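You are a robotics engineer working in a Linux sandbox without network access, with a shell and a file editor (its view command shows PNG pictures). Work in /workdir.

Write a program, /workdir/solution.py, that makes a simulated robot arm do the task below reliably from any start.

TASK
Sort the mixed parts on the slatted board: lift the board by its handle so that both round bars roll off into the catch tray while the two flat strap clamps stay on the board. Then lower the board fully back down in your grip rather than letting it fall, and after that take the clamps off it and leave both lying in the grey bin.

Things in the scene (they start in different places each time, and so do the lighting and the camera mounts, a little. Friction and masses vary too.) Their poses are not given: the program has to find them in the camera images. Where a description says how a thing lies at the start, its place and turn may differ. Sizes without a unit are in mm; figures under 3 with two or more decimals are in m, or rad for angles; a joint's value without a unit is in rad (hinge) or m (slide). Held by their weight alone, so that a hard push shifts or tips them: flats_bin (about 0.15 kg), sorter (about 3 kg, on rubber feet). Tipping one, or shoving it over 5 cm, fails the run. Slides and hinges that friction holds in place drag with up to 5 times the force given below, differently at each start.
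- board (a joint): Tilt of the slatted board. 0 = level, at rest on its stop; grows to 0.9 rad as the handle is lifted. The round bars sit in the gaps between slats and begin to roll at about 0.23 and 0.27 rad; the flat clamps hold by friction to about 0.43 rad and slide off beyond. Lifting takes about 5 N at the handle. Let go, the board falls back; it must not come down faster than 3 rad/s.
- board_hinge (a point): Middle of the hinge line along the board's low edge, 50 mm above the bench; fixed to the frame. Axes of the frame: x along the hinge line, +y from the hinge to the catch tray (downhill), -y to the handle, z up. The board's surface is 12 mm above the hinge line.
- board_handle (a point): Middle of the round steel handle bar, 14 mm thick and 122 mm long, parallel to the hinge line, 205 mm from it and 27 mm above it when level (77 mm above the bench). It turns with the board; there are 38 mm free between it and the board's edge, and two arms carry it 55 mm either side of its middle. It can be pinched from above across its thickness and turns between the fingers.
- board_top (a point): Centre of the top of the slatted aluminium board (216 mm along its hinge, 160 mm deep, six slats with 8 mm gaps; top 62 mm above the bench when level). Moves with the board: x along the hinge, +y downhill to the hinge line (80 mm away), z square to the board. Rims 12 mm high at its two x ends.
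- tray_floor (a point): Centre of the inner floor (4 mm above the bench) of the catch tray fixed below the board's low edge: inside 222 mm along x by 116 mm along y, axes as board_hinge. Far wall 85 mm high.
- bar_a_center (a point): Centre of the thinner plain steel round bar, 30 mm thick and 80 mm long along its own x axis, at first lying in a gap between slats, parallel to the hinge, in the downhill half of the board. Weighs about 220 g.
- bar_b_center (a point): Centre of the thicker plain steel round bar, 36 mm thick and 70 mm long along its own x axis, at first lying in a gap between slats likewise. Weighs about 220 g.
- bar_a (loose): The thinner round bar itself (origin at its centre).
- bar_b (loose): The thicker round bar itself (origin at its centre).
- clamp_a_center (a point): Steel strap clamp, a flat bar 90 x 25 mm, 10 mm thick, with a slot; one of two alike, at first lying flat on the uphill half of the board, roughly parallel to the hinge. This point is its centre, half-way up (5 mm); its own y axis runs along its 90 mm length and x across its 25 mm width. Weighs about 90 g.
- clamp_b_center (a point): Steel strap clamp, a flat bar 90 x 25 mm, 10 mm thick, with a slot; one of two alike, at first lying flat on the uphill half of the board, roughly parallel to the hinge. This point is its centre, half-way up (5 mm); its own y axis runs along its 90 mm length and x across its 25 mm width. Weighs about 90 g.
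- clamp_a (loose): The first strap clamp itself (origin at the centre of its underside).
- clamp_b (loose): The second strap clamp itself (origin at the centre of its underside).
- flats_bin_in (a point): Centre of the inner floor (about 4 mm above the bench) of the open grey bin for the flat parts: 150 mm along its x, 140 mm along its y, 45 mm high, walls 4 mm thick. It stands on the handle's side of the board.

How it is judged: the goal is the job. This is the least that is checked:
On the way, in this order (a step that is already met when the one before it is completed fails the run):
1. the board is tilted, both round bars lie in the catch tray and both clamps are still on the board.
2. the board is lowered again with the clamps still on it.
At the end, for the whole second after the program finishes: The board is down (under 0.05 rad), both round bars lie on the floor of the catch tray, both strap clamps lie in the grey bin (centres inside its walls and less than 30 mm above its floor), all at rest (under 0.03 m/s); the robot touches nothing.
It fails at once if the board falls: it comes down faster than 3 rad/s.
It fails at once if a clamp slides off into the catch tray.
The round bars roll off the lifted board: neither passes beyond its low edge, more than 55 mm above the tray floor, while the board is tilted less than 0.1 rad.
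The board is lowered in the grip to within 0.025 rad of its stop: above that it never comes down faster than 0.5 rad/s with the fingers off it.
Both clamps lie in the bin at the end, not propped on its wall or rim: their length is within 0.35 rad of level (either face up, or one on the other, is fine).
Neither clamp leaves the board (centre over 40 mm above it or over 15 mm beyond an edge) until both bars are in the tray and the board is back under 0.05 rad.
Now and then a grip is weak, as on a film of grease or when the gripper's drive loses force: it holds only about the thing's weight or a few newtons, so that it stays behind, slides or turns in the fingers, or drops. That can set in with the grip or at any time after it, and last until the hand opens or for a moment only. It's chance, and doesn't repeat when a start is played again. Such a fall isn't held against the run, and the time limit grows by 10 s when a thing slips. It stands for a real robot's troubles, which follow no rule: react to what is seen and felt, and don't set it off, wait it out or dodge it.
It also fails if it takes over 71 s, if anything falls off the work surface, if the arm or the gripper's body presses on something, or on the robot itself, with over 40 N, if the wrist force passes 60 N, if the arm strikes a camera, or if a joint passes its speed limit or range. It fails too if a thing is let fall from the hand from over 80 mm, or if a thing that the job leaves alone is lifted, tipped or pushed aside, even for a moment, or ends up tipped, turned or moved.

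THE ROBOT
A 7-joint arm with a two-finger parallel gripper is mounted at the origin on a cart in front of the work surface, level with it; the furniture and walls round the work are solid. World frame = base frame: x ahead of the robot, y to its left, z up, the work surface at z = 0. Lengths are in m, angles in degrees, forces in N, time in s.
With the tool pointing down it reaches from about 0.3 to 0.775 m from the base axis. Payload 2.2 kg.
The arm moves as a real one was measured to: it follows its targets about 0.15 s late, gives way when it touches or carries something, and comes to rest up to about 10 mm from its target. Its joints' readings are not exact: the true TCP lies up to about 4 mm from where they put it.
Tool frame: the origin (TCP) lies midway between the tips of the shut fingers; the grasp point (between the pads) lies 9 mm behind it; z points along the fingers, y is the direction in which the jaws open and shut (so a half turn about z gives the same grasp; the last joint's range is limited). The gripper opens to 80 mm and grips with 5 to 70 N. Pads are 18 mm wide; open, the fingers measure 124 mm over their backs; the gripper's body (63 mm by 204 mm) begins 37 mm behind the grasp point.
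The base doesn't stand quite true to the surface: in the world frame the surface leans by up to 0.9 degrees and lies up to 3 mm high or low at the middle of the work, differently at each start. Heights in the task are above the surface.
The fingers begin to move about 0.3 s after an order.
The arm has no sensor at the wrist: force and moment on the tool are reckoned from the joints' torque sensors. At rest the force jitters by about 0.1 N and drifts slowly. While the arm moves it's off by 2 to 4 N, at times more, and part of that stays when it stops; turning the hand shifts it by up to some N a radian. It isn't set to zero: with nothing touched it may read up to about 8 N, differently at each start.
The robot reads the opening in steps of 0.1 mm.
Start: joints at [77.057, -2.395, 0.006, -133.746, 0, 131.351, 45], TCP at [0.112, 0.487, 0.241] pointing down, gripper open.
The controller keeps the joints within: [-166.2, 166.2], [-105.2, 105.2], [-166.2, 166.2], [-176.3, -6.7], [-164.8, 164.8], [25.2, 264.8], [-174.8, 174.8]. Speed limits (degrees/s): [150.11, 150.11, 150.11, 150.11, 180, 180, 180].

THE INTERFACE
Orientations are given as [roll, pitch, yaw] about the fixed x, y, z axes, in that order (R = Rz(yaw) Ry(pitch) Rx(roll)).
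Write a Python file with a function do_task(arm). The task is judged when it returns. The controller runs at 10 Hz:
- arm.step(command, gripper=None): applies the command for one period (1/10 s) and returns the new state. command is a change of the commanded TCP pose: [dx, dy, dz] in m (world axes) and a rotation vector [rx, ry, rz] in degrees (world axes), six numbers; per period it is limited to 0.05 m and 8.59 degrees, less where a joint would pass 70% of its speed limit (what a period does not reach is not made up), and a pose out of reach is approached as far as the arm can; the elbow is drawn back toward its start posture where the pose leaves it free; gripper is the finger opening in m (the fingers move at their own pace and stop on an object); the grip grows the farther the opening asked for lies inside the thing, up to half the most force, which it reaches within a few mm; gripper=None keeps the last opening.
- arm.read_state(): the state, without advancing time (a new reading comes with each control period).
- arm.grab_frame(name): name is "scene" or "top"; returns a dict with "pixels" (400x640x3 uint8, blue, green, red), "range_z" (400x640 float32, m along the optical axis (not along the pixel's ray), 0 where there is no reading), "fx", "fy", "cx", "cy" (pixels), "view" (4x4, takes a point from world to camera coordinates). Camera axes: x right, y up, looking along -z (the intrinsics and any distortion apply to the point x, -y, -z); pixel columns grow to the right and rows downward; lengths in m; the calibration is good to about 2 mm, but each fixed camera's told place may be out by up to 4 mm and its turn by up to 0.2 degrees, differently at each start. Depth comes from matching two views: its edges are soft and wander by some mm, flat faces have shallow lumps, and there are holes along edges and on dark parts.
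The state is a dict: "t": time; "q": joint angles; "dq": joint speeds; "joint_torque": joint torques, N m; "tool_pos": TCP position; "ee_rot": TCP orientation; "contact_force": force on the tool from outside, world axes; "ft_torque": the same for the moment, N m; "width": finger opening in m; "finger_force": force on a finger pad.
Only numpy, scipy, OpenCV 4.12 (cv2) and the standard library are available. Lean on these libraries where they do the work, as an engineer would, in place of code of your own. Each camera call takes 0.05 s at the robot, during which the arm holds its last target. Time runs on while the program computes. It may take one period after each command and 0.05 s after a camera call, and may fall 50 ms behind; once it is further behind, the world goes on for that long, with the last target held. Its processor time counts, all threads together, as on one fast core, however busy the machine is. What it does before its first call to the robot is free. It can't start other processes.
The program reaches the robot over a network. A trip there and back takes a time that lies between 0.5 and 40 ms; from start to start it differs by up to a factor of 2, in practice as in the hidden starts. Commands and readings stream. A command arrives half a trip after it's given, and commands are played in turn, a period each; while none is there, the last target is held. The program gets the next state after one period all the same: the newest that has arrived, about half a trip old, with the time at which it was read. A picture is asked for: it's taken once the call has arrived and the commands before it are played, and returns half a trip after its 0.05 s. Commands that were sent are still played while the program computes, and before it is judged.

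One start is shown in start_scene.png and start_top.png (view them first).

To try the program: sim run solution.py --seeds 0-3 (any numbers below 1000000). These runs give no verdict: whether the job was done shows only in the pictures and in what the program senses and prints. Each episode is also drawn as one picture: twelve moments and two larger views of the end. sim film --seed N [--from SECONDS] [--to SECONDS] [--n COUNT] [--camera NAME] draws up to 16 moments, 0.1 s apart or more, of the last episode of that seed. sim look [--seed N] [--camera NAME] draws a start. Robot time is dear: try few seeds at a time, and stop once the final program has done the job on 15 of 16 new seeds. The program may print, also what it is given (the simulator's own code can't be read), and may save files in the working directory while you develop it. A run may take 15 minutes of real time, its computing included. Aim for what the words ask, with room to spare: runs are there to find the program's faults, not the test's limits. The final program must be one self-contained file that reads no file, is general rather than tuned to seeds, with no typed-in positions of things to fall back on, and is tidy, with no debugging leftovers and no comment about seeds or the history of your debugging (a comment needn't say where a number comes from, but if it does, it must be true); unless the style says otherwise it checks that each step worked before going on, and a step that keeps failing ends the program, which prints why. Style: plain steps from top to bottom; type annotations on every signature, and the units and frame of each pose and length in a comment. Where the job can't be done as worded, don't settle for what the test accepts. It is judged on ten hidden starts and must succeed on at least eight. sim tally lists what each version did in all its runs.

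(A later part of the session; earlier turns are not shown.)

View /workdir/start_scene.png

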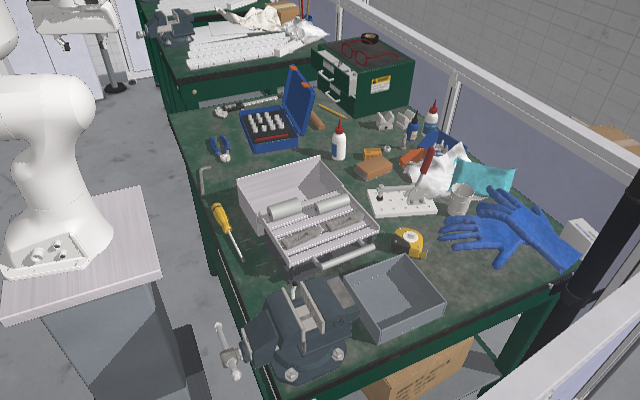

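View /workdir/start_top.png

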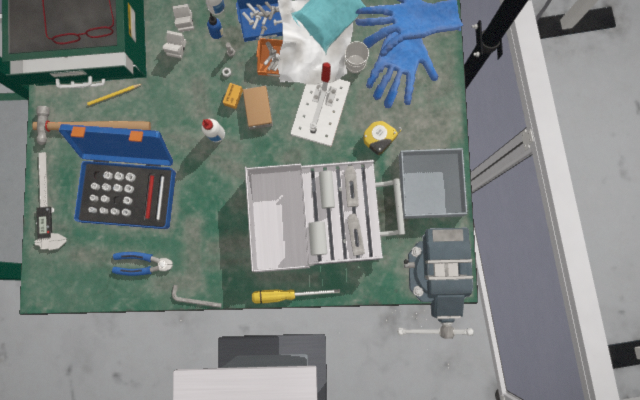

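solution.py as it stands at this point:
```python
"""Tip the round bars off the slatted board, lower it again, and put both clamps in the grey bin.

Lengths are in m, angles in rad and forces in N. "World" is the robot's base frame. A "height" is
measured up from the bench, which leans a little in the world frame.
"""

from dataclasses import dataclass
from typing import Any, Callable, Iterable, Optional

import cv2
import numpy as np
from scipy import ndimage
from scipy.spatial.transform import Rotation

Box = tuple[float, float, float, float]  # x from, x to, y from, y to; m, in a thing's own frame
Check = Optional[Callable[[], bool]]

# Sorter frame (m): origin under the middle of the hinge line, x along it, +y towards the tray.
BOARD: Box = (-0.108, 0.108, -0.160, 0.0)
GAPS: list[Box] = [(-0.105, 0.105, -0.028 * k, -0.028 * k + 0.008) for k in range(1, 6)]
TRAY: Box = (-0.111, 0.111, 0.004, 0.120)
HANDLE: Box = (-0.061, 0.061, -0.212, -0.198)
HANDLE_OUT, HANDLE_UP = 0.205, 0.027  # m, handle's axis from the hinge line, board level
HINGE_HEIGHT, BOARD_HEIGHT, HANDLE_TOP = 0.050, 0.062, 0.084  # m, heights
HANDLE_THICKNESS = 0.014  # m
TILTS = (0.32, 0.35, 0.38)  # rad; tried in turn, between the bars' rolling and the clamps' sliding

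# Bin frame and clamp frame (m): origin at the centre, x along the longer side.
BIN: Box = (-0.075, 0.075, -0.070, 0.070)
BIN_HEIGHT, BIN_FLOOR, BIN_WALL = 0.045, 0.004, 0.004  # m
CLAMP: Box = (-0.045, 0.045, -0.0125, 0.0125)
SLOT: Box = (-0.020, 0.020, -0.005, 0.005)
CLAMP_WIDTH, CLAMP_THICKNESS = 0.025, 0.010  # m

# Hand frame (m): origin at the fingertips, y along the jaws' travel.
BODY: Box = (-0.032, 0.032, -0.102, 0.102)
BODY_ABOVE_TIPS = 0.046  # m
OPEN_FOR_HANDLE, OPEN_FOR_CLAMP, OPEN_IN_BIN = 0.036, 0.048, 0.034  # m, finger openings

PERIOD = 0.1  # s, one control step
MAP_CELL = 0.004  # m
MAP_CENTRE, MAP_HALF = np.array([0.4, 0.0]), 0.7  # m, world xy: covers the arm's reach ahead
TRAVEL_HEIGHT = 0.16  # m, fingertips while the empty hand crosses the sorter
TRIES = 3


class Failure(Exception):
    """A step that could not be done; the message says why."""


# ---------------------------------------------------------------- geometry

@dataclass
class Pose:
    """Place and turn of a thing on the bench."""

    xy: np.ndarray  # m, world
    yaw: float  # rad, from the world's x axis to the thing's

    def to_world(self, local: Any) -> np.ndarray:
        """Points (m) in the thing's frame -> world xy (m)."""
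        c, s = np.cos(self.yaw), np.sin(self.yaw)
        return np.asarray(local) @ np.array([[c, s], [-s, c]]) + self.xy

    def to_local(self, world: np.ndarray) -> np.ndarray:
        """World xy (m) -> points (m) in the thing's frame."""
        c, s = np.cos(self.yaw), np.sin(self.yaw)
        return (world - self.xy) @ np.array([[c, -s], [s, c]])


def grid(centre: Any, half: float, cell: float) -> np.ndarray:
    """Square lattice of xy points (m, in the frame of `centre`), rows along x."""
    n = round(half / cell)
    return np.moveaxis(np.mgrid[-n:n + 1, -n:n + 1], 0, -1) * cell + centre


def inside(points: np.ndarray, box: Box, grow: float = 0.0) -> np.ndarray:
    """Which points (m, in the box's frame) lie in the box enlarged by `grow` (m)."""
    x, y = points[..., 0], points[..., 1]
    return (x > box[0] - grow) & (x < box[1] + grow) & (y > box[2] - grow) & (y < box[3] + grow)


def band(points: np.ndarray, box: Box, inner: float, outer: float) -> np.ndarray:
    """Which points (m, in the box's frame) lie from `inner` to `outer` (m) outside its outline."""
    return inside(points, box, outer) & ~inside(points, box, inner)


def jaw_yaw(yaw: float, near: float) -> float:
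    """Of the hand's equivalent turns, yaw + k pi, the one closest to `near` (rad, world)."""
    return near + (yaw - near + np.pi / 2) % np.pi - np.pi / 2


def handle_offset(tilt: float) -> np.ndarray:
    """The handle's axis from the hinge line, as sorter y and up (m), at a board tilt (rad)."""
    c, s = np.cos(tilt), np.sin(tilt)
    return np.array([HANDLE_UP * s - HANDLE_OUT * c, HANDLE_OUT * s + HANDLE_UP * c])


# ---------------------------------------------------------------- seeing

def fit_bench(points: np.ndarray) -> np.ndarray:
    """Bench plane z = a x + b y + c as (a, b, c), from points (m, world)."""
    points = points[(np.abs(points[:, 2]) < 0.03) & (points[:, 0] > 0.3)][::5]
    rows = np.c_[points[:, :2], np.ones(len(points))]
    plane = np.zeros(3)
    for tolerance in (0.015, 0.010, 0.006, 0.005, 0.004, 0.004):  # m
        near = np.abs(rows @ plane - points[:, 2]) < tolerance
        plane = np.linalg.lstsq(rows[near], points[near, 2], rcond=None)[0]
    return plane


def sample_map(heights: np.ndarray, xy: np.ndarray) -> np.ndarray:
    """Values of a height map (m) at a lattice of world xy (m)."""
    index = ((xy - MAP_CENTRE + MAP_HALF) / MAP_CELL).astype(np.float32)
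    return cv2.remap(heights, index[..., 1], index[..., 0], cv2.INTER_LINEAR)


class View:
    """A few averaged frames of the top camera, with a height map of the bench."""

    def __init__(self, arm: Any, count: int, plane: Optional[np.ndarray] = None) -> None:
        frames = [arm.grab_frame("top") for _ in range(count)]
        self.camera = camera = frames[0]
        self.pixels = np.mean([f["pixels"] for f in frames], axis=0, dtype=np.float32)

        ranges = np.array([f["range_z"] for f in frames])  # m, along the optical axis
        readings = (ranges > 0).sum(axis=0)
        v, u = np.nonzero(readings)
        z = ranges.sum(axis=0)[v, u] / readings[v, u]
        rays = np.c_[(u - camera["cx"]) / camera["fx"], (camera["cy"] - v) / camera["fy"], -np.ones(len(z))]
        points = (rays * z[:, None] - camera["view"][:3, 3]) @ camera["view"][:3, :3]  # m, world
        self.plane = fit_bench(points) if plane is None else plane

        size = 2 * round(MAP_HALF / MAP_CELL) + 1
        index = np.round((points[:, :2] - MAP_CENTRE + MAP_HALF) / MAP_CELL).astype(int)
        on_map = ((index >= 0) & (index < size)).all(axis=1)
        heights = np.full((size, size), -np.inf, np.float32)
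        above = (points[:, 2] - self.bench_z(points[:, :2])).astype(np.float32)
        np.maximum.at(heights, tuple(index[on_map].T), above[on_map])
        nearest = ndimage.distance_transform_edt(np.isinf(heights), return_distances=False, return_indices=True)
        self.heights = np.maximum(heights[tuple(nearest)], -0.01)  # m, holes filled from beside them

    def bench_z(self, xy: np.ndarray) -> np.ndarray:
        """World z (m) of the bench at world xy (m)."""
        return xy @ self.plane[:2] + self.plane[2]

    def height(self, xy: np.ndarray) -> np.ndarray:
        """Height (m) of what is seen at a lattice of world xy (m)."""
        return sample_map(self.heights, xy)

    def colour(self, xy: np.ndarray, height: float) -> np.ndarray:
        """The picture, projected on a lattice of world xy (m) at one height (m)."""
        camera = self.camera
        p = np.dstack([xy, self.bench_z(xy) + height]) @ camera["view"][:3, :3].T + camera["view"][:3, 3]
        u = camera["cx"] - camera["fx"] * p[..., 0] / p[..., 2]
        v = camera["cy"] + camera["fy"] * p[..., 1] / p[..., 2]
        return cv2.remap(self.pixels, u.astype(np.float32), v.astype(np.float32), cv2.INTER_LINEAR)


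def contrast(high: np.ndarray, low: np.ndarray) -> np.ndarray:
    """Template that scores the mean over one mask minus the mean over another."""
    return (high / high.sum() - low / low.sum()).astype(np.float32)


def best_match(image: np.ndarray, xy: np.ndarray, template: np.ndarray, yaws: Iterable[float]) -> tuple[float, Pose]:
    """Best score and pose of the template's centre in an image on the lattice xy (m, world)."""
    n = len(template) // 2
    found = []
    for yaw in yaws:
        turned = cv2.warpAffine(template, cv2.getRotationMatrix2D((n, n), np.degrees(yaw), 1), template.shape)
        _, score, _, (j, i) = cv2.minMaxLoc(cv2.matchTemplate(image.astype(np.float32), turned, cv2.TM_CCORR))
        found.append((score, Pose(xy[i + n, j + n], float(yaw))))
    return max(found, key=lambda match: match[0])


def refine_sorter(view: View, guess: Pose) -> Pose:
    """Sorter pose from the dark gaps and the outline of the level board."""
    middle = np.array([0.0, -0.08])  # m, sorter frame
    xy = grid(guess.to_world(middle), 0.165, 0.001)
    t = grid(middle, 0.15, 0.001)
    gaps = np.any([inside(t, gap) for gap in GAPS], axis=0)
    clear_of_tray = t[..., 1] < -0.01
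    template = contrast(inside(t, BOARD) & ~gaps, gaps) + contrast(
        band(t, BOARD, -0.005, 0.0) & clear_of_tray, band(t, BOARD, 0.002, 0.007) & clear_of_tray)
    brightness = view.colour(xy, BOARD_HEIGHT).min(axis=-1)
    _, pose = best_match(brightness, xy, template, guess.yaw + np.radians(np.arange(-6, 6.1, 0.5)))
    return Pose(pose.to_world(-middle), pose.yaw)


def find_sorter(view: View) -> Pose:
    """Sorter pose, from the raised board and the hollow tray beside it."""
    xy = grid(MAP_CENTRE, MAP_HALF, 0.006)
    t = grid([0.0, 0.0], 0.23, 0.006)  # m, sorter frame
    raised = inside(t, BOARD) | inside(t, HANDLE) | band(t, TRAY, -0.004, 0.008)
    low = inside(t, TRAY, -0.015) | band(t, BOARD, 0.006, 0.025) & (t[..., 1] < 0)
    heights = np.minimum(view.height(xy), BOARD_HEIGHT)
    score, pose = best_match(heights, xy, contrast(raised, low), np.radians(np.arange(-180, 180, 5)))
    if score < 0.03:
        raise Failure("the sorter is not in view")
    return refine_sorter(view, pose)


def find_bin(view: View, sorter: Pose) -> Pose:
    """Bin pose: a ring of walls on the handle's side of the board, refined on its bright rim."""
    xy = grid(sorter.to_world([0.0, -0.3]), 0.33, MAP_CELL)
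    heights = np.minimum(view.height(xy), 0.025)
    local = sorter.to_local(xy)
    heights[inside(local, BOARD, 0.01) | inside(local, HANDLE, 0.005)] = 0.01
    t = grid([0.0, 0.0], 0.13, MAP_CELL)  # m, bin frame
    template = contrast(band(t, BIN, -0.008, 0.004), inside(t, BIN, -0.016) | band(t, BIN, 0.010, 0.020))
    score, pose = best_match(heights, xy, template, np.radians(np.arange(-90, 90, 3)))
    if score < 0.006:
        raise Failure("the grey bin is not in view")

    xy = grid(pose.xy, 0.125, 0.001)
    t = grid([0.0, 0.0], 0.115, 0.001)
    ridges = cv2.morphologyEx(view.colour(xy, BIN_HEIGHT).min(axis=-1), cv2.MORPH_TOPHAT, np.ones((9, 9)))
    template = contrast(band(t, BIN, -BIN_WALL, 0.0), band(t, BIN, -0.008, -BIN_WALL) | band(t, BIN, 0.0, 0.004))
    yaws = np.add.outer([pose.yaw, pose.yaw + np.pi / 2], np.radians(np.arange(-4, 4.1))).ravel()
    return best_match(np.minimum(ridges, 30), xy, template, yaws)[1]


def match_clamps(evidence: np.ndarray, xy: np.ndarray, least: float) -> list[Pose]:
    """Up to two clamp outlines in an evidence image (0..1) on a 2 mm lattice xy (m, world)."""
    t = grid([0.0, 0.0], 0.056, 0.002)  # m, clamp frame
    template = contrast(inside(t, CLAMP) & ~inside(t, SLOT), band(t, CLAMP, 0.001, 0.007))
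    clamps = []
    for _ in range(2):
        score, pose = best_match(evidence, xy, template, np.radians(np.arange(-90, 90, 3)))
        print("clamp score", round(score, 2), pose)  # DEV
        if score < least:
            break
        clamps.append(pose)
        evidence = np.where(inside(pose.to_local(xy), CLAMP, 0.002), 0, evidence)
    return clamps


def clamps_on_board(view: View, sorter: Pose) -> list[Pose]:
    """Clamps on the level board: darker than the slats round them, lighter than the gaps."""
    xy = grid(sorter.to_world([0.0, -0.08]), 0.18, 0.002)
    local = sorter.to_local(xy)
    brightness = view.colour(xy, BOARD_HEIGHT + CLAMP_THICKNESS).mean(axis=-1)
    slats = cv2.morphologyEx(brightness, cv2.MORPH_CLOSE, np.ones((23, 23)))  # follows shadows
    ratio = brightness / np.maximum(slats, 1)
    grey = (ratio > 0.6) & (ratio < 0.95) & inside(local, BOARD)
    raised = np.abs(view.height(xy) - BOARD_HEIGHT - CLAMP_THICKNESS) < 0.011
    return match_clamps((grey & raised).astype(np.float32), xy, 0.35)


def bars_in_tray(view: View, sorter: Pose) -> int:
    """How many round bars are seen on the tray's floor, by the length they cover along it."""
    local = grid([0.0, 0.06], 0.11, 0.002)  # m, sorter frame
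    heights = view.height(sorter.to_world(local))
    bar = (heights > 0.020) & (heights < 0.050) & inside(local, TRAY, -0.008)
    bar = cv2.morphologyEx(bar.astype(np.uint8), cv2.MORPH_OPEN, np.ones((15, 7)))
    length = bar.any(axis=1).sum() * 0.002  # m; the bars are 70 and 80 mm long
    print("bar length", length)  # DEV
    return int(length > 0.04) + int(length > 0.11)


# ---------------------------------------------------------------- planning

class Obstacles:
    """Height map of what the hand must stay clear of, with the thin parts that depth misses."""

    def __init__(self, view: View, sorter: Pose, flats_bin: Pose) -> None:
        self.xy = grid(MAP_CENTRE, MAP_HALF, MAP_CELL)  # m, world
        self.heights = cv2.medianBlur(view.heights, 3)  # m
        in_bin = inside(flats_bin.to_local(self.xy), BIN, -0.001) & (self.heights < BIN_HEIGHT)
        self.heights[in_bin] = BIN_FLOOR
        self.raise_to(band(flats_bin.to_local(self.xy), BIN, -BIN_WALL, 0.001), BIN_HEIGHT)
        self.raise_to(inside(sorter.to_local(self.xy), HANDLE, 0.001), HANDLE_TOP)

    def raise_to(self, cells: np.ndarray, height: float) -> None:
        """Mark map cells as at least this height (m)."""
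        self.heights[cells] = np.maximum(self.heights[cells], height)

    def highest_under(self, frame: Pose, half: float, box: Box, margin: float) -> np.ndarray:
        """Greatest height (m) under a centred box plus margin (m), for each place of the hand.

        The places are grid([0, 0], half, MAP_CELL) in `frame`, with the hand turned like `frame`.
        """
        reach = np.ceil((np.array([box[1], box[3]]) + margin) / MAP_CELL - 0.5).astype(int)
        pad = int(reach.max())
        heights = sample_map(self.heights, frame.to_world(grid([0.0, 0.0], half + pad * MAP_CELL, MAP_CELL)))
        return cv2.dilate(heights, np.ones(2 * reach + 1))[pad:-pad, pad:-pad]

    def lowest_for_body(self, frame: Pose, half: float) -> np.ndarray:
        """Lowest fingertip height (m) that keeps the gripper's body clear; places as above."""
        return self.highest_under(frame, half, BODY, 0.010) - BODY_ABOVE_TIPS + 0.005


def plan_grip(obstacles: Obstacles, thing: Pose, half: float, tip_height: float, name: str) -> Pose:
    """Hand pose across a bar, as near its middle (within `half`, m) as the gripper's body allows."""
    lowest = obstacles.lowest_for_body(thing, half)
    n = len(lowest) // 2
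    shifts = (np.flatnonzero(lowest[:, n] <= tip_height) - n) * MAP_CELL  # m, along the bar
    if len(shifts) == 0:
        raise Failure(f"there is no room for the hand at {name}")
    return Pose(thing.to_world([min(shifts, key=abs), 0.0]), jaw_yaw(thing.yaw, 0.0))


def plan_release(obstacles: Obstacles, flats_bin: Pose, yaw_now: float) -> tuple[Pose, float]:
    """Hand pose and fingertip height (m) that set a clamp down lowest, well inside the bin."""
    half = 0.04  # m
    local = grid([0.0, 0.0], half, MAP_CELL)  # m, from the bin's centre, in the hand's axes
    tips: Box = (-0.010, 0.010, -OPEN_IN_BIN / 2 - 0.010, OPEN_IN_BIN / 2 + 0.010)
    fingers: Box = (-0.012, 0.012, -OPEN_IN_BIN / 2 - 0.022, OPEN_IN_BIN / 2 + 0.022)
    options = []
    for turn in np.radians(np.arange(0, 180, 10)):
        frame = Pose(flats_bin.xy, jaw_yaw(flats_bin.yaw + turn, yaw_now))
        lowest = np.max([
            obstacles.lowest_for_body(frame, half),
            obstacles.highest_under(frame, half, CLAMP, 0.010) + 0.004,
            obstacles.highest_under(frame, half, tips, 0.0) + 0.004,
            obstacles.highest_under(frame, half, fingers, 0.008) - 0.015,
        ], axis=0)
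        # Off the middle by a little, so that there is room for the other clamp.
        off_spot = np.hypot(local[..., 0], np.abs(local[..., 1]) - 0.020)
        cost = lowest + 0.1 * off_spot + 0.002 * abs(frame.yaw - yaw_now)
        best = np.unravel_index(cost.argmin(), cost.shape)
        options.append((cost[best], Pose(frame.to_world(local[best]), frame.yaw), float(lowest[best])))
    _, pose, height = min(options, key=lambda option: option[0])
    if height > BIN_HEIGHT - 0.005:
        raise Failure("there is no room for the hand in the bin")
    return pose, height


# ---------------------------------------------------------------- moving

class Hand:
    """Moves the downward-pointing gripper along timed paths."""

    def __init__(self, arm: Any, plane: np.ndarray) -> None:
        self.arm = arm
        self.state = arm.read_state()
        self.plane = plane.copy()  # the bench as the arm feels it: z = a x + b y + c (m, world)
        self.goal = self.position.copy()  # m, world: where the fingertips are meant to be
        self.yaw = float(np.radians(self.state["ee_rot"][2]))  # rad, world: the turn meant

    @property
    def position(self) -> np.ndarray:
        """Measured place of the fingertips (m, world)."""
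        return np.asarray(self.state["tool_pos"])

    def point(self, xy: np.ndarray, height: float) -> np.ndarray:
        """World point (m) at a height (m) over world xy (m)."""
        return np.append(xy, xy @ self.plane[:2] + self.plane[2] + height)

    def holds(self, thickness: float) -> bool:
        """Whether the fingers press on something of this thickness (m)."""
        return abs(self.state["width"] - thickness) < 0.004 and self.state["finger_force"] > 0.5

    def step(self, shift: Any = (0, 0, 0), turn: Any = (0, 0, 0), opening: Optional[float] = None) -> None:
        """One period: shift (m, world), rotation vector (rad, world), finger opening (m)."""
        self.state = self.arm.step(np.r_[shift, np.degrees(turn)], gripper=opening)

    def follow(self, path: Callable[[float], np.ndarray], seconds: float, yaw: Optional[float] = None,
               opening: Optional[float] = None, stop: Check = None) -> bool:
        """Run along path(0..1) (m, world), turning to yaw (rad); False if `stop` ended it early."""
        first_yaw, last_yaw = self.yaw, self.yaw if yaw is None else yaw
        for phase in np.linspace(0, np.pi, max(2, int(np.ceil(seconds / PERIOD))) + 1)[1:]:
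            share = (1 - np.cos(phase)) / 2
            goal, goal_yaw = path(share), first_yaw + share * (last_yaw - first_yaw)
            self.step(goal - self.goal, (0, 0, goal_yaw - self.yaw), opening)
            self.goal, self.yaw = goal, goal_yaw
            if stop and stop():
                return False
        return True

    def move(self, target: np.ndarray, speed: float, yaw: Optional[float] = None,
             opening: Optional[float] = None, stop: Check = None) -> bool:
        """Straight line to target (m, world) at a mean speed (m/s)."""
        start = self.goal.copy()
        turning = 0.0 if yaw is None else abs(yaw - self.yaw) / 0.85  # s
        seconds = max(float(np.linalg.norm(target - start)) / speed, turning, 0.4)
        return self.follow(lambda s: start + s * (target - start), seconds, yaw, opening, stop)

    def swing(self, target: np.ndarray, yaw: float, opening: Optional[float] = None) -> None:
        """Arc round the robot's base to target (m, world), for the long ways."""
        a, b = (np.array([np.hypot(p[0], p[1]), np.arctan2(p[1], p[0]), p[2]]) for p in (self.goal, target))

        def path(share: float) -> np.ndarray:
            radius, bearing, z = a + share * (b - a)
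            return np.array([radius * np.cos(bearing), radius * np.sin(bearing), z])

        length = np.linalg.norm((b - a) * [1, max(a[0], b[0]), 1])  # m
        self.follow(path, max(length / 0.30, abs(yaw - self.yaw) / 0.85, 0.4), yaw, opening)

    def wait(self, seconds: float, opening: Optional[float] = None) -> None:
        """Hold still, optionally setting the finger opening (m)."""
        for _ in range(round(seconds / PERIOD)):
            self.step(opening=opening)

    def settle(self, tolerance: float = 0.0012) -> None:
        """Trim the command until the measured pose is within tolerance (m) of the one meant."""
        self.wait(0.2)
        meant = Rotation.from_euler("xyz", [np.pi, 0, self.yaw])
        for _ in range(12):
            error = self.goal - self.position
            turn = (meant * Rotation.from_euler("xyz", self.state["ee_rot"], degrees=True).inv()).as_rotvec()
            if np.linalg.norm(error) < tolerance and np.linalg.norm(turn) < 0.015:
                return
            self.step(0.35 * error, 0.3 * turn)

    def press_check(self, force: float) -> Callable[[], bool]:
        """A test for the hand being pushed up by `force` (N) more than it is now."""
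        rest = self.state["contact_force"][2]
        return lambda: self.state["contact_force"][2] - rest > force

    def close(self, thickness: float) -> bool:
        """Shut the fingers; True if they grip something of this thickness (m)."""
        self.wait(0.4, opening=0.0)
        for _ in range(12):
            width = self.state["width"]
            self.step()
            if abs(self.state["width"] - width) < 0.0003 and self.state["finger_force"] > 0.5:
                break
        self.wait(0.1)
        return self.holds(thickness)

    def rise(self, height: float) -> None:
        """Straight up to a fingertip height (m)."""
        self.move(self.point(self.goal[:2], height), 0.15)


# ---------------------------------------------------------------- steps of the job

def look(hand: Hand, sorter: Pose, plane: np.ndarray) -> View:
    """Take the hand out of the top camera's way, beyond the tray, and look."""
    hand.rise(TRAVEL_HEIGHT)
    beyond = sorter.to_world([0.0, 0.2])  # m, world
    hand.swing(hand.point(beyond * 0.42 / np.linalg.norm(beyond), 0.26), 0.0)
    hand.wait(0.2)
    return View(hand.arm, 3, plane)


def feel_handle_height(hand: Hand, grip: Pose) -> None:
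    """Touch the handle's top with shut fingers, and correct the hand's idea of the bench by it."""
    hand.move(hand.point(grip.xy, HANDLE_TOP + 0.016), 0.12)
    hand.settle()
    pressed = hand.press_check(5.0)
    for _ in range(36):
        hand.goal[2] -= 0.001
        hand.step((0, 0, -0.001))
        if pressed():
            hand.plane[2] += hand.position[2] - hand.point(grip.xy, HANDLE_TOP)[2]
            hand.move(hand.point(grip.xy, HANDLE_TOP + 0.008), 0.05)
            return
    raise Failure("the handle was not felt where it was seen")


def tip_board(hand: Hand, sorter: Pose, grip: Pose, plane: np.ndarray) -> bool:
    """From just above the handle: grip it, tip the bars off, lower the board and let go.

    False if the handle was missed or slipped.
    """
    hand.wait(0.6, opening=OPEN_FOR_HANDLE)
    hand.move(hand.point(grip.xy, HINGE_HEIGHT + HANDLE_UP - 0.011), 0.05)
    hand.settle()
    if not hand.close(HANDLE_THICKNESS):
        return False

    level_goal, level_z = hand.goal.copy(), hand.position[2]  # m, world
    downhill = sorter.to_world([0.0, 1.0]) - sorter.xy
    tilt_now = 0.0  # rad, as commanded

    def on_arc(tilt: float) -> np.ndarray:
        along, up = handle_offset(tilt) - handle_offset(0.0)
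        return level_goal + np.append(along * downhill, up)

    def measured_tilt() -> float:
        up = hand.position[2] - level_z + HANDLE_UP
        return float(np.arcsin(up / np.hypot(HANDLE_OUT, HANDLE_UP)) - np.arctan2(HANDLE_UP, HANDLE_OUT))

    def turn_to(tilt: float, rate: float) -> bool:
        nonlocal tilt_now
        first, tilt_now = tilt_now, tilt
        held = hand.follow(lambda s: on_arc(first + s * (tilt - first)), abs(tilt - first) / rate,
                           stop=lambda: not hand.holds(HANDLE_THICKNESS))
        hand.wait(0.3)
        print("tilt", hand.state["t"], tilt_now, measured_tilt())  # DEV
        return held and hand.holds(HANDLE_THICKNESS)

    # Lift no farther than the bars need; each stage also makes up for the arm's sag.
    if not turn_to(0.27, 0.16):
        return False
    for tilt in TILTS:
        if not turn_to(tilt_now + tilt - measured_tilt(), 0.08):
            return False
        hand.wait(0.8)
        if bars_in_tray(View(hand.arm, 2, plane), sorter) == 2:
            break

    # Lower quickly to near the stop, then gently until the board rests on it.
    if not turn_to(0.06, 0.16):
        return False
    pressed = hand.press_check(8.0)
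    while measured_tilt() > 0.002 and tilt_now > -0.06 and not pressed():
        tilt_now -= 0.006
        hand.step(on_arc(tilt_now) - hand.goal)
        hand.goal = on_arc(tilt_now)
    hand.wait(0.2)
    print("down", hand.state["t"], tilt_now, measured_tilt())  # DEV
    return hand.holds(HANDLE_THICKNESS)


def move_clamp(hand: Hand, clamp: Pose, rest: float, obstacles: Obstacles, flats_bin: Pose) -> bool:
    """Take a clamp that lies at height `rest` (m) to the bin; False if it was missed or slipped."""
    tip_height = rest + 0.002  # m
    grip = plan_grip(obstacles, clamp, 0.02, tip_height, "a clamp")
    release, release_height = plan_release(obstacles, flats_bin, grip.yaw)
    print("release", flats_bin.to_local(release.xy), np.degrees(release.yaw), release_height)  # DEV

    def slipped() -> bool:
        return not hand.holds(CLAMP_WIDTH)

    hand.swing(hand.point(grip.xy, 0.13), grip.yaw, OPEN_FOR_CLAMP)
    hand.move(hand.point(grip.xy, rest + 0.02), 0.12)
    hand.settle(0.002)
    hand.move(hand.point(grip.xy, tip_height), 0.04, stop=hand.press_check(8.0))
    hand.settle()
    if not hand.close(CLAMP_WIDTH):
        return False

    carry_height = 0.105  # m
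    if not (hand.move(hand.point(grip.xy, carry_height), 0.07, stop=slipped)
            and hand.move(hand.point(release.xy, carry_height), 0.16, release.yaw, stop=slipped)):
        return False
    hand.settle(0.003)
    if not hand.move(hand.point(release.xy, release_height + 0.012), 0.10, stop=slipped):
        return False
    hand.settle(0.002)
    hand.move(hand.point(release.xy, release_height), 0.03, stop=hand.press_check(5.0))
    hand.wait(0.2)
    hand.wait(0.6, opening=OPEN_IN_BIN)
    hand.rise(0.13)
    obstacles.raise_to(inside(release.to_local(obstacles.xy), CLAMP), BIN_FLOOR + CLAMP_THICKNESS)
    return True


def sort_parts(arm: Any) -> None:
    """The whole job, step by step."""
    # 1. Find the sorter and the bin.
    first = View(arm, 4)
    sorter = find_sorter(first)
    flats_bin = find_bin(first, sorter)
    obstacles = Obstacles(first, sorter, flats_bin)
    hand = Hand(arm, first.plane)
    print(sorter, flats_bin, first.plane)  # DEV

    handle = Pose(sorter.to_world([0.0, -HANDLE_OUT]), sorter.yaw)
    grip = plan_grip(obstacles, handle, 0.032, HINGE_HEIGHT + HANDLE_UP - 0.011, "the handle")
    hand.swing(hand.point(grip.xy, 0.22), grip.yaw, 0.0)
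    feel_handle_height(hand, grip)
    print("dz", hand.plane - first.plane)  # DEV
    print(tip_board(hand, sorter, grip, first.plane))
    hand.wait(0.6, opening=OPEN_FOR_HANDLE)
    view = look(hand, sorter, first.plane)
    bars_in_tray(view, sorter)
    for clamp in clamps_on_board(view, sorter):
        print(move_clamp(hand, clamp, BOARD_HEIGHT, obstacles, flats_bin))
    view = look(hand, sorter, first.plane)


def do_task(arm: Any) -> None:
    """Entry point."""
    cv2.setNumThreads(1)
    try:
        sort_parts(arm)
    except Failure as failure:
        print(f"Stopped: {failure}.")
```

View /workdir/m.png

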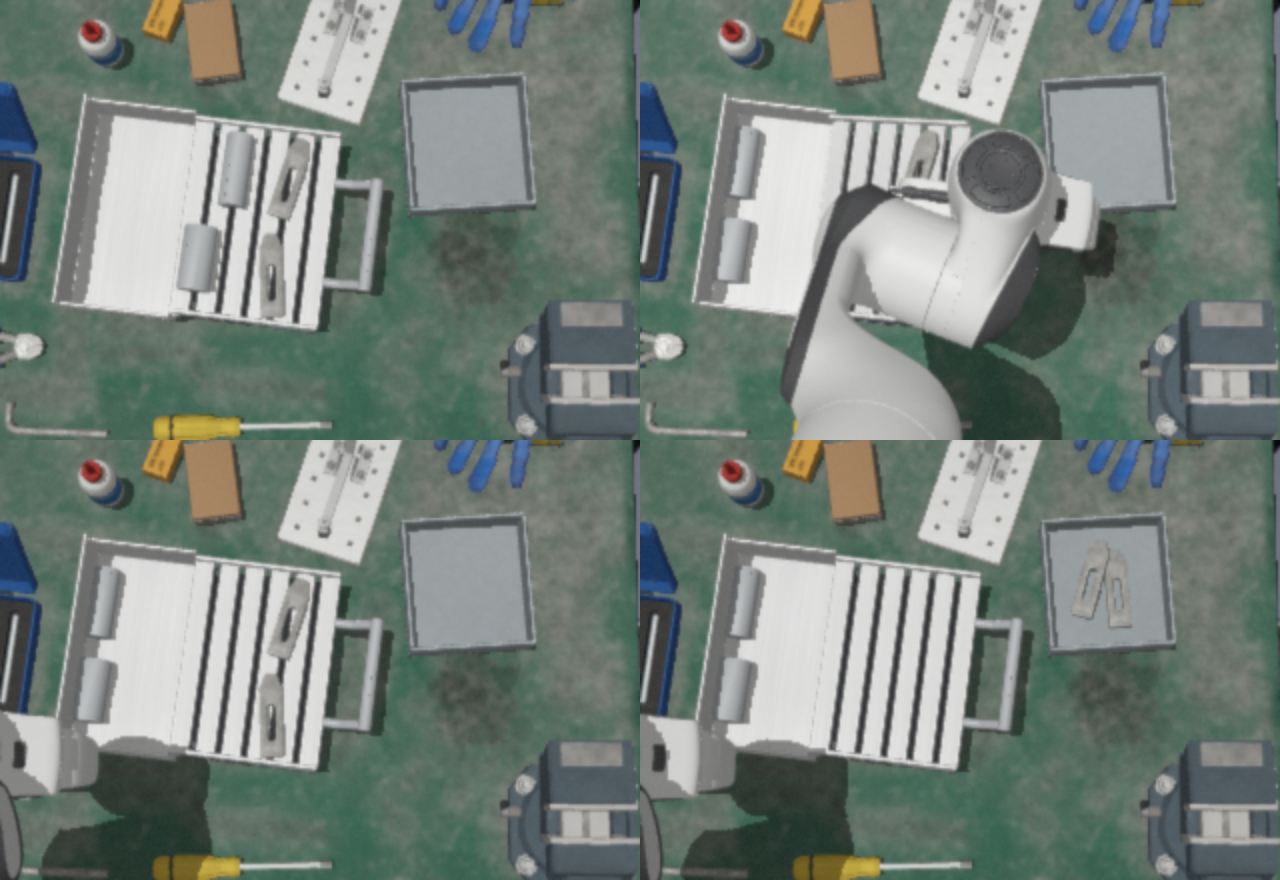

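```bash
cd /workdir; cat > ed.py <<'E'
import re
s=open('solution.py').read()
def between(a,b,new):
    global s
    i=s.index(a);j=s.index(b,i);s=s[:i]+new+s[j:]
def rep(a,b):
    global s
    assert s.count(a)==1,a
    s=s.replace(a,b)
rep("TILTS = (0.32, 0.35, 0.38)","TILTS = (0.315, 0.34, 0.365)")
rep("0.036, 0.048, 0.034","0.036, 0.048, 0.033")
rep("    tips: Box = (-0.010, 0.010, -OPEN_IN_BIN / 2 - 0.010, OPEN_IN_BIN / 2 + 0.010)\n","")
rep("            obstacles.highest_under(frame, half, tips, 0.0) + 0.004,\n","")
rep("obstacles.highest_under(frame, half, CLAMP, 0.010) + 0.004","obstacles.highest_under(frame, half, CLAMP, 0.007) + 0.003")
between("    def holds(","    def step(",'''    def lost_grip(self) -> bool:
        """Whether the fingers have shut on nothing."""
        return self.state["width"] < 0.007

''')
between("    def settle(","    def rise(",'''    def descend(self, xy: np.ndarray, height: float, speed: float, creep: float = 0.0) -> bool:
        """Go down over world xy (m) to a fingertip height (m); False if something is touched first.

        The measured pose is steered all the way, because joint friction pulls the hand aside. It
        goes at up to `speed` (m/s), and slowly over the last `creep` (m).
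        """
        target = self.point(xy, height)  # m, world
        meant = Rotation.from_euler("xyz", [np.pi, 0, self.yaw])
        empty = self.state["finger_force"] < 0.5
        lifts = [self.state["contact_force"][2]]  # N, world z; its level drifts as the arm moves
        touched = False
        for _ in range(80):
            error = target - self.position
            touched = lifts[-1] - np.median(lifts) > 6.0 or (empty and self.state["finger_force"] > 1.0)
            if touched or error[2] > -0.0012:
                break
            down = np.clip(0.2 * (-error[2] - creep), 0.001, speed * PERIOD)
            turn = (meant * Rotation.from_euler("xyz", self.state["ee_rot"], degrees=True).inv()).as_rotvec()
            self.step(np.append(0.2 * error[:2], -down), 0.15 * turn)
            lifts.append(self.state["contact_force"][2])
        else:
            raise Failure("the hand does not come down")
        self.goal = self.position.copy()
        return not touched

    def close(self) -> bool:
        """Shut the fingers; True if they grip something."""
        self.wait(0.5, opening=0.0)
        for _ in range(12):
            width = self.state["width"]
            self.step()
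            if abs(self.state["width"] - width) < 0.0003:
                break
        return not self.lost_grip()

''')
between("def look(","def tip_board(",'''def look(hand: Hand, sorter: Pose, plane: np.ndarray) -> View:
    """Take the hand out of the top camera's way, beyond the tray, and look."""
    hand.rise(TRAVEL_HEIGHT)
    beyond = sorter.to_world([0.0, 0.28])  # m, world
    hand.swing(hand.point(beyond * 0.42 / np.linalg.norm(beyond), 0.26), 0.0)
    return View(hand.arm, 3, plane)


def feel_handle_height(hand: Hand, grip: Pose) -> None:
    """Touch the handle's top with shut fingers, and correct the hand's idea of the bench by it."""
    if hand.descend(grip.xy, HANDLE_TOP - 0.014, 0.12, creep=0.022):
        raise Failure("the handle was not felt where it was seen")
    correction = hand.position[2] - hand.point(grip.xy, HANDLE_TOP)[2]  # m
    if abs(correction) > 0.018:
        raise Failure("the hand touched something well above the handle")
    hand.plane[2] += correction
    hand.rise(HANDLE_TOP + 0.018)


''')
rep('''    hand.wait(0.6, opening=OPEN_FOR_HANDLE)
    hand.move(hand.point(grip.xy, HINGE_HEIGHT + HANDLE_UP - 0.011), 0.05)
    hand.settle()
    if not hand.close(HANDLE_THICKNESS):
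''','''    if not (hand.descend(grip.xy, HANDLE_GRIP_HEIGHT, 0.08) and hand.close()):
''')
rep("HANDLE_THICKNESS = 0.014  # m","HANDLE_GRIP_HEIGHT = 0.065  # m, fingertips: puts the handle a little behind the pads' middle")
rep("stop=lambda: not hand.holds(HANDLE_THICKNESS))","stop=hand.lost_grip)")
rep("return held and hand.holds(HANDLE_THICKNESS)","return held and not hand.lost_grip()")
between("    pressed = hand.press_check(8.0)","def move_clamp",'''    carrying = hand.state["contact_force"][2]  # N, world z
    while measured_tilt() > 0.003 and tilt_now > -0.08 and hand.state["contact_force"][2] < carrying + 8.0:
        tilt_now -= 0.006
        hand.step(on_arc(tilt_now) - hand.goal)
        hand.goal = on_arc(tilt_now)
    hand.wait(0.2)
    print("down", hand.state["t"], tilt_now, measured_tilt())  # DEV
    return not hand.lost_grip()


''')
between("    def slipped()","def sort_parts",'''    hand.swing(hand.point(grip.xy, 0.13), grip.yaw, OPEN_FOR_CLAMP)
    hand.wait(0.2)
    hand.descend(grip.xy, tip_height, 0.10)
    print("at clamp", hand.state["t"], (hand.position - hand.point(grip.xy, tip_height)) * 1e3, hand.state["finger_force"])  # DEV
    if not hand.close():
        return False

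    carry_height = 0.105  # m
    if not (hand.move(hand.point(grip.xy, carry_height), 0.07, stop=hand.lost_grip)
            and hand.move(hand.point(release.xy, carry_height), 0.16, release.yaw, stop=hand.lost_grip)):
        return False
    hand.wait(0.2)
    r = hand.descend(release.xy, release_height, 0.10)
    print("at bin", r, hand.state["t"], (hand.position - hand.point(release.xy, release_height)) * 1e3, hand.state["width"])  # DEV
    held = not hand.lost_grip()
    hand.wait(0.6, opening=OPEN_IN_BIN)
    hand.rise(0.13)
    obstacles.raise_to(inside(release.to_local(obstacles.xy), CLAMP), BIN_FLOOR + CLAMP_THICKNESS)
    return held


''')
rep('''0.032, HINGE_HEIGHT + HANDLE_UP - 0.011, "the handle")
    hand.swing(hand.point(grip.xy, 0.22), grip.yaw, 0.0)''','''0.032, HANDLE_GRIP_HEIGHT, "the handle")
    hand.swing(hand.point(grip.xy, 0.22), grip.yaw, 0.0)
    hand.move(hand.point(grip.xy, 0.14), 0.15)''')
rep("    print(tip_board(","    hand.wait(0.5, opening=OPEN_FOR_HANDLE)\n    print(tip_board(")
open('solution.py','w').write(s)
E
python3 ed.py; cat solution.py wrap.txt > dev.py; sim run dev.py --seeds 1-4,7
```

```text
seed 1: ran (44.02 s, 0.23 s of it while the program computed)
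  peaks (forces smoothed over 0.04 s; joint_speed as a share of its limit): {'wrist_N': 9.63, 'joint_speed': 0.59}
  printed:
    Pose(xy=array([ 0.47561018, -0.05613382]), yaw=0.10471975511965977) Pose(xy=array([ 0.57396872, -0.40949039]), yaw=0.2792526803190927) [-0.01197648  0.00161494  0.01039121]
    dz [ 0.          0.         -0.00240614]
    tilt 11.4833 0.27 0.2010711383642176
    tilt 13.2833 0.3839288616357823 0.32234008845206996
    bar length 0.152
    tilt 16.6083 0.06 0.057317850813334875
    down 18.0083 -0.011999999999999992 -0.000395192401902833
    True
    bar length 0.15
    clamp score 0.82 Pose(xy=array([ 0.53397246, -0.16169558]), yaw=0.20943951023931956)
    clamp score 0.57 Pose(xy=array([ 0.43397246, -0.17369558]), yaw=0.0)
    release [-4.701871e-17 -1.600000e-02] 15.999999999999996 0.007000000681728125
    at clamp 24.5083 [0.22751443 0.04458757 0.44867279] 0.0
    at bin True 29.2083 [ 1.85855461 -0.94926632  1.11948751] 0.024659999999999998
    True
    release [-0.00923109 -0.013667  ] -4.000000000000005 0.017000000923871994
    at clamp 33.1083 [0.27959904 0.53443209 1.14031707] 0.0
    at bin True 37.8083 [ 1.43167188 -0.96961058  1.0664592 ] 0.024659999999999998
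    True
    log 17798029 t 42.7083
seed 2: ran (42.8 s, 0.26 s of it while the program computed)
  peaks (forces smoothed over 0.04 s; joint_speed as a share of its limit): {'wrist_N': 10.44, 'joint_speed': 0.43}
  printed:
    Pose(xy=array([ 0.4816952 , -0.02606388]), yaw=-0.09599310885968812) Pose(xy=array([ 0.58294148, -0.37968274]), yaw=-0.10471975511965978) [ 0.00479321  0.00985463 -0.00081477]
    dz [0.         0.         0.00071828]
    tilt 10.7833 0.27 0.1960382248439644
    tilt 12.5833 0.3889617751560356 0.32384114281610454
    bar length 0.16
    tilt 15.925 0.06 0.05766175127360615
    down 17.325 -0.011999999999999992 -0.0003679869921534018
    True
    bar length 0.14200000000000002
    clamp score 0.6 Pose(xy=array([ 0.41802754, -0.13369558]), yaw=0.0)
    clamp score 0.51 Pose(xy=array([ 0.52402754, -0.14369558]), yaw=-0.15707963267948966)
    release [ 0.00277837 -0.01575692] 4.000000000000005 0.007000000681728125
    at clamp 23.1833 [ 0.26528912 -0.21686647  0.86754978] 0.0
    at bin True 28.1833 [ 1.89851452 -0.8264239   1.10878071] 0.025071
    True
    release [ 9.62579229e-18 -1.60000000e-02] -5.999999999999996 0.017000000923871994
    at clamp 32.1833 [ 0.03132411 -0.00472639  0.30346361] 0.0
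    at bin True 36.7833 [ 1.44297344 -0.90218162  1.00078716] 0.024659999999999998
    True
    log 16488901 t 41.4917
seed 3: ran (43.45 s, 0.21 s of it while the program computed)
  peaks (forces smoothed over 0.04 s; joint_speed as a share of its limit): {'wrist_N': 10.1, 'joint_speed': 0.59}
  printed:
    Pose(xy=array([ 0.49960381, -0.08101218]), yaw=0.017453292519943295) Pose(xy=array([ 0.59983953, -0.35796649]), yaw=0.24434609527920612) [ 1.50564181e-02  9.26183657e-05 -5.24799660e-03]
    dz [ 0.          0.         -0.00401483]
    tilt 11.8833 0.27 0.18910961104473498
    tilt 13.7833 0.39589038895526496 0.3208058727464581
    bar length 0.154
    tilt 17.125 0.06 0.056089136857562755
    down 18.625 -0.01799999999999999 0.01781422291492943
    True
    bar length 0.156
    clamp score 0.75 Pose(xy=array([ 0.549, -0.183]), yaw=-0.15707963267948966)
    clamp score 0.74 Pose(xy=array([ 0.449, -0.187]), yaw=-0.05235987755982989)
    release [-0.008      -0.01385641] -15.999999999999972 0.007000000681728125
    at clamp 25.1333 [0.23395709 0.03962722 0.52955092] 0.0
    at bin True 29.4333 [ 1.94393009 -0.72943795  1.04862642] 0.024659999999999998
    True
    release [-0.01285575 -0.01532089] -26.0 0.017000000923871994
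    at clamp 33.2333 [ 0.26271657 -0.09878797  0.72358015] 0.0
    at bin True 37.6333 [ 1.58985705 -0.81673034  1.0305489 ] 0.024659999999999998
    True
    log 17214520 t 42.1417
seed 4: ran (42.62 s, 0.21 s of it while the program computed)
  peaks (forces smoothed over 0.04 s; joint_speed as a share of its limit): {'wrist_N': 9.54, 'joint_speed': 0.62}
  printed:
    Pose(xy=array([ 0.4933048 , -0.11906388]), yaw=0.09599310885968812) Pose(xy=array([ 0.57705852, -0.40168274]), yaw=0.17453292519943295) [-0.00925181 -0.00365687  0.00566341]
    dz [0.         0.         0.00281524]
    tilt 11.3667 0.27 0.19367753293492893
    tilt 13.2667 0.391322467065071 0.32500885410989033
    bar length 0.164
    tilt 16.6083 0.06 0.05802399972268213
    down 18.0083 -0.011999999999999992 -0.00013240233006639457
    True
    bar length 0.162
    clamp score 0.72 Pose(xy=array([ 0.55297246, -0.22869558]), yaw=0.20943951023931956)
    clamp score 0.55 Pose(xy=array([ 0.44897246, -0.22669558]), yaw=0.05235987755982989)
    release [0.01334878 0.00968556] -30.00000000000003 0.007000000681728125
    at clamp 24.7083 [0.07307444 0.0901888  0.64801667] 0.0
    at bin True 28.8083 [ 1.93178907 -0.63892036  1.03869506] 0.024659999999999998
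    True
    release [-0.0102846  -0.01225671] -30.00000000000003 0.016375001519918442
    at clamp 32.5083 [-0.22078513 -0.20263412  1.03748559] 0.0
    at bin True 36.8083 [ 1.56365706 -0.8253577   1.13264764] 0.024659999999999998
    True
    log 17366014 t 41.3083
seed 7: ran (42.23 s, 0.15 s of it while the program computed)
  peaks (forces smoothed over 0.04 s; joint_speed as a share of its limit): {'wrist_N': 9.84, 'joint_speed': 0.42}
  printed:
    Pose(xy=array([ 0.48191142, -0.12484479]), yaw=-0.06108652381980153) Pose(xy=array([ 0.54759686, -0.40428523]), yaw=-0.2792526803190927) [0.01101611 0.01092769 0.00284227]
    dz [ 0.          0.         -0.00375695]
    tilt 11.8333 0.27 0.19428390721621955
    tilt 13.7333 0.3907160927837804 0.32162344052929637
    bar length 0.156
    tilt 17.0833 0.06 0.05522695632983346
    down 18.3833 -0.0059999999999999915 -0.00020284523424482503
    True
    bar length 0.156
    clamp score 0.61 Pose(xy=array([ 0.42102754, -0.23069558]), yaw=0.10471975511965978)
    clamp score 0.59 Pose(xy=array([ 0.52502754, -0.23469558]), yaw=-0.15707963267948966)
    release [ 0.008 -0.016] -15.999999999999996 0.007000000681728125
    at clamp 24.5083 [-0.1397438   0.04855851  0.65586967] 0.0
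    at bin True 28.9083 [ 1.92126402 -0.70087929  1.06000252] 0.024797
    True
    release [-0.00277837 -0.01575692] -25.99999999999996 0.017000000923871994
    at clamp 32.5083 [-0.57026928  0.2573686   1.077405  ] 0.0
    at bin True 36.5083 [ 1.34132699 -0.84781842  1.03921553] 0.024659999999999998
    True
    log 19587984 t 40.925
seed 1 drawn, picture: /workdir/pics/film_14_1.png
seed 2 drawn, picture: /workdir/pics/film_14_2.png
seed 3 drawn, picture: /workdir/pics/film_14_3.png
seed 4 drawn, picture: /workdir/pics/film_14_4.png
seed 7 drawn, picture: /workdir/pics/film_14_7.png
5 run
```

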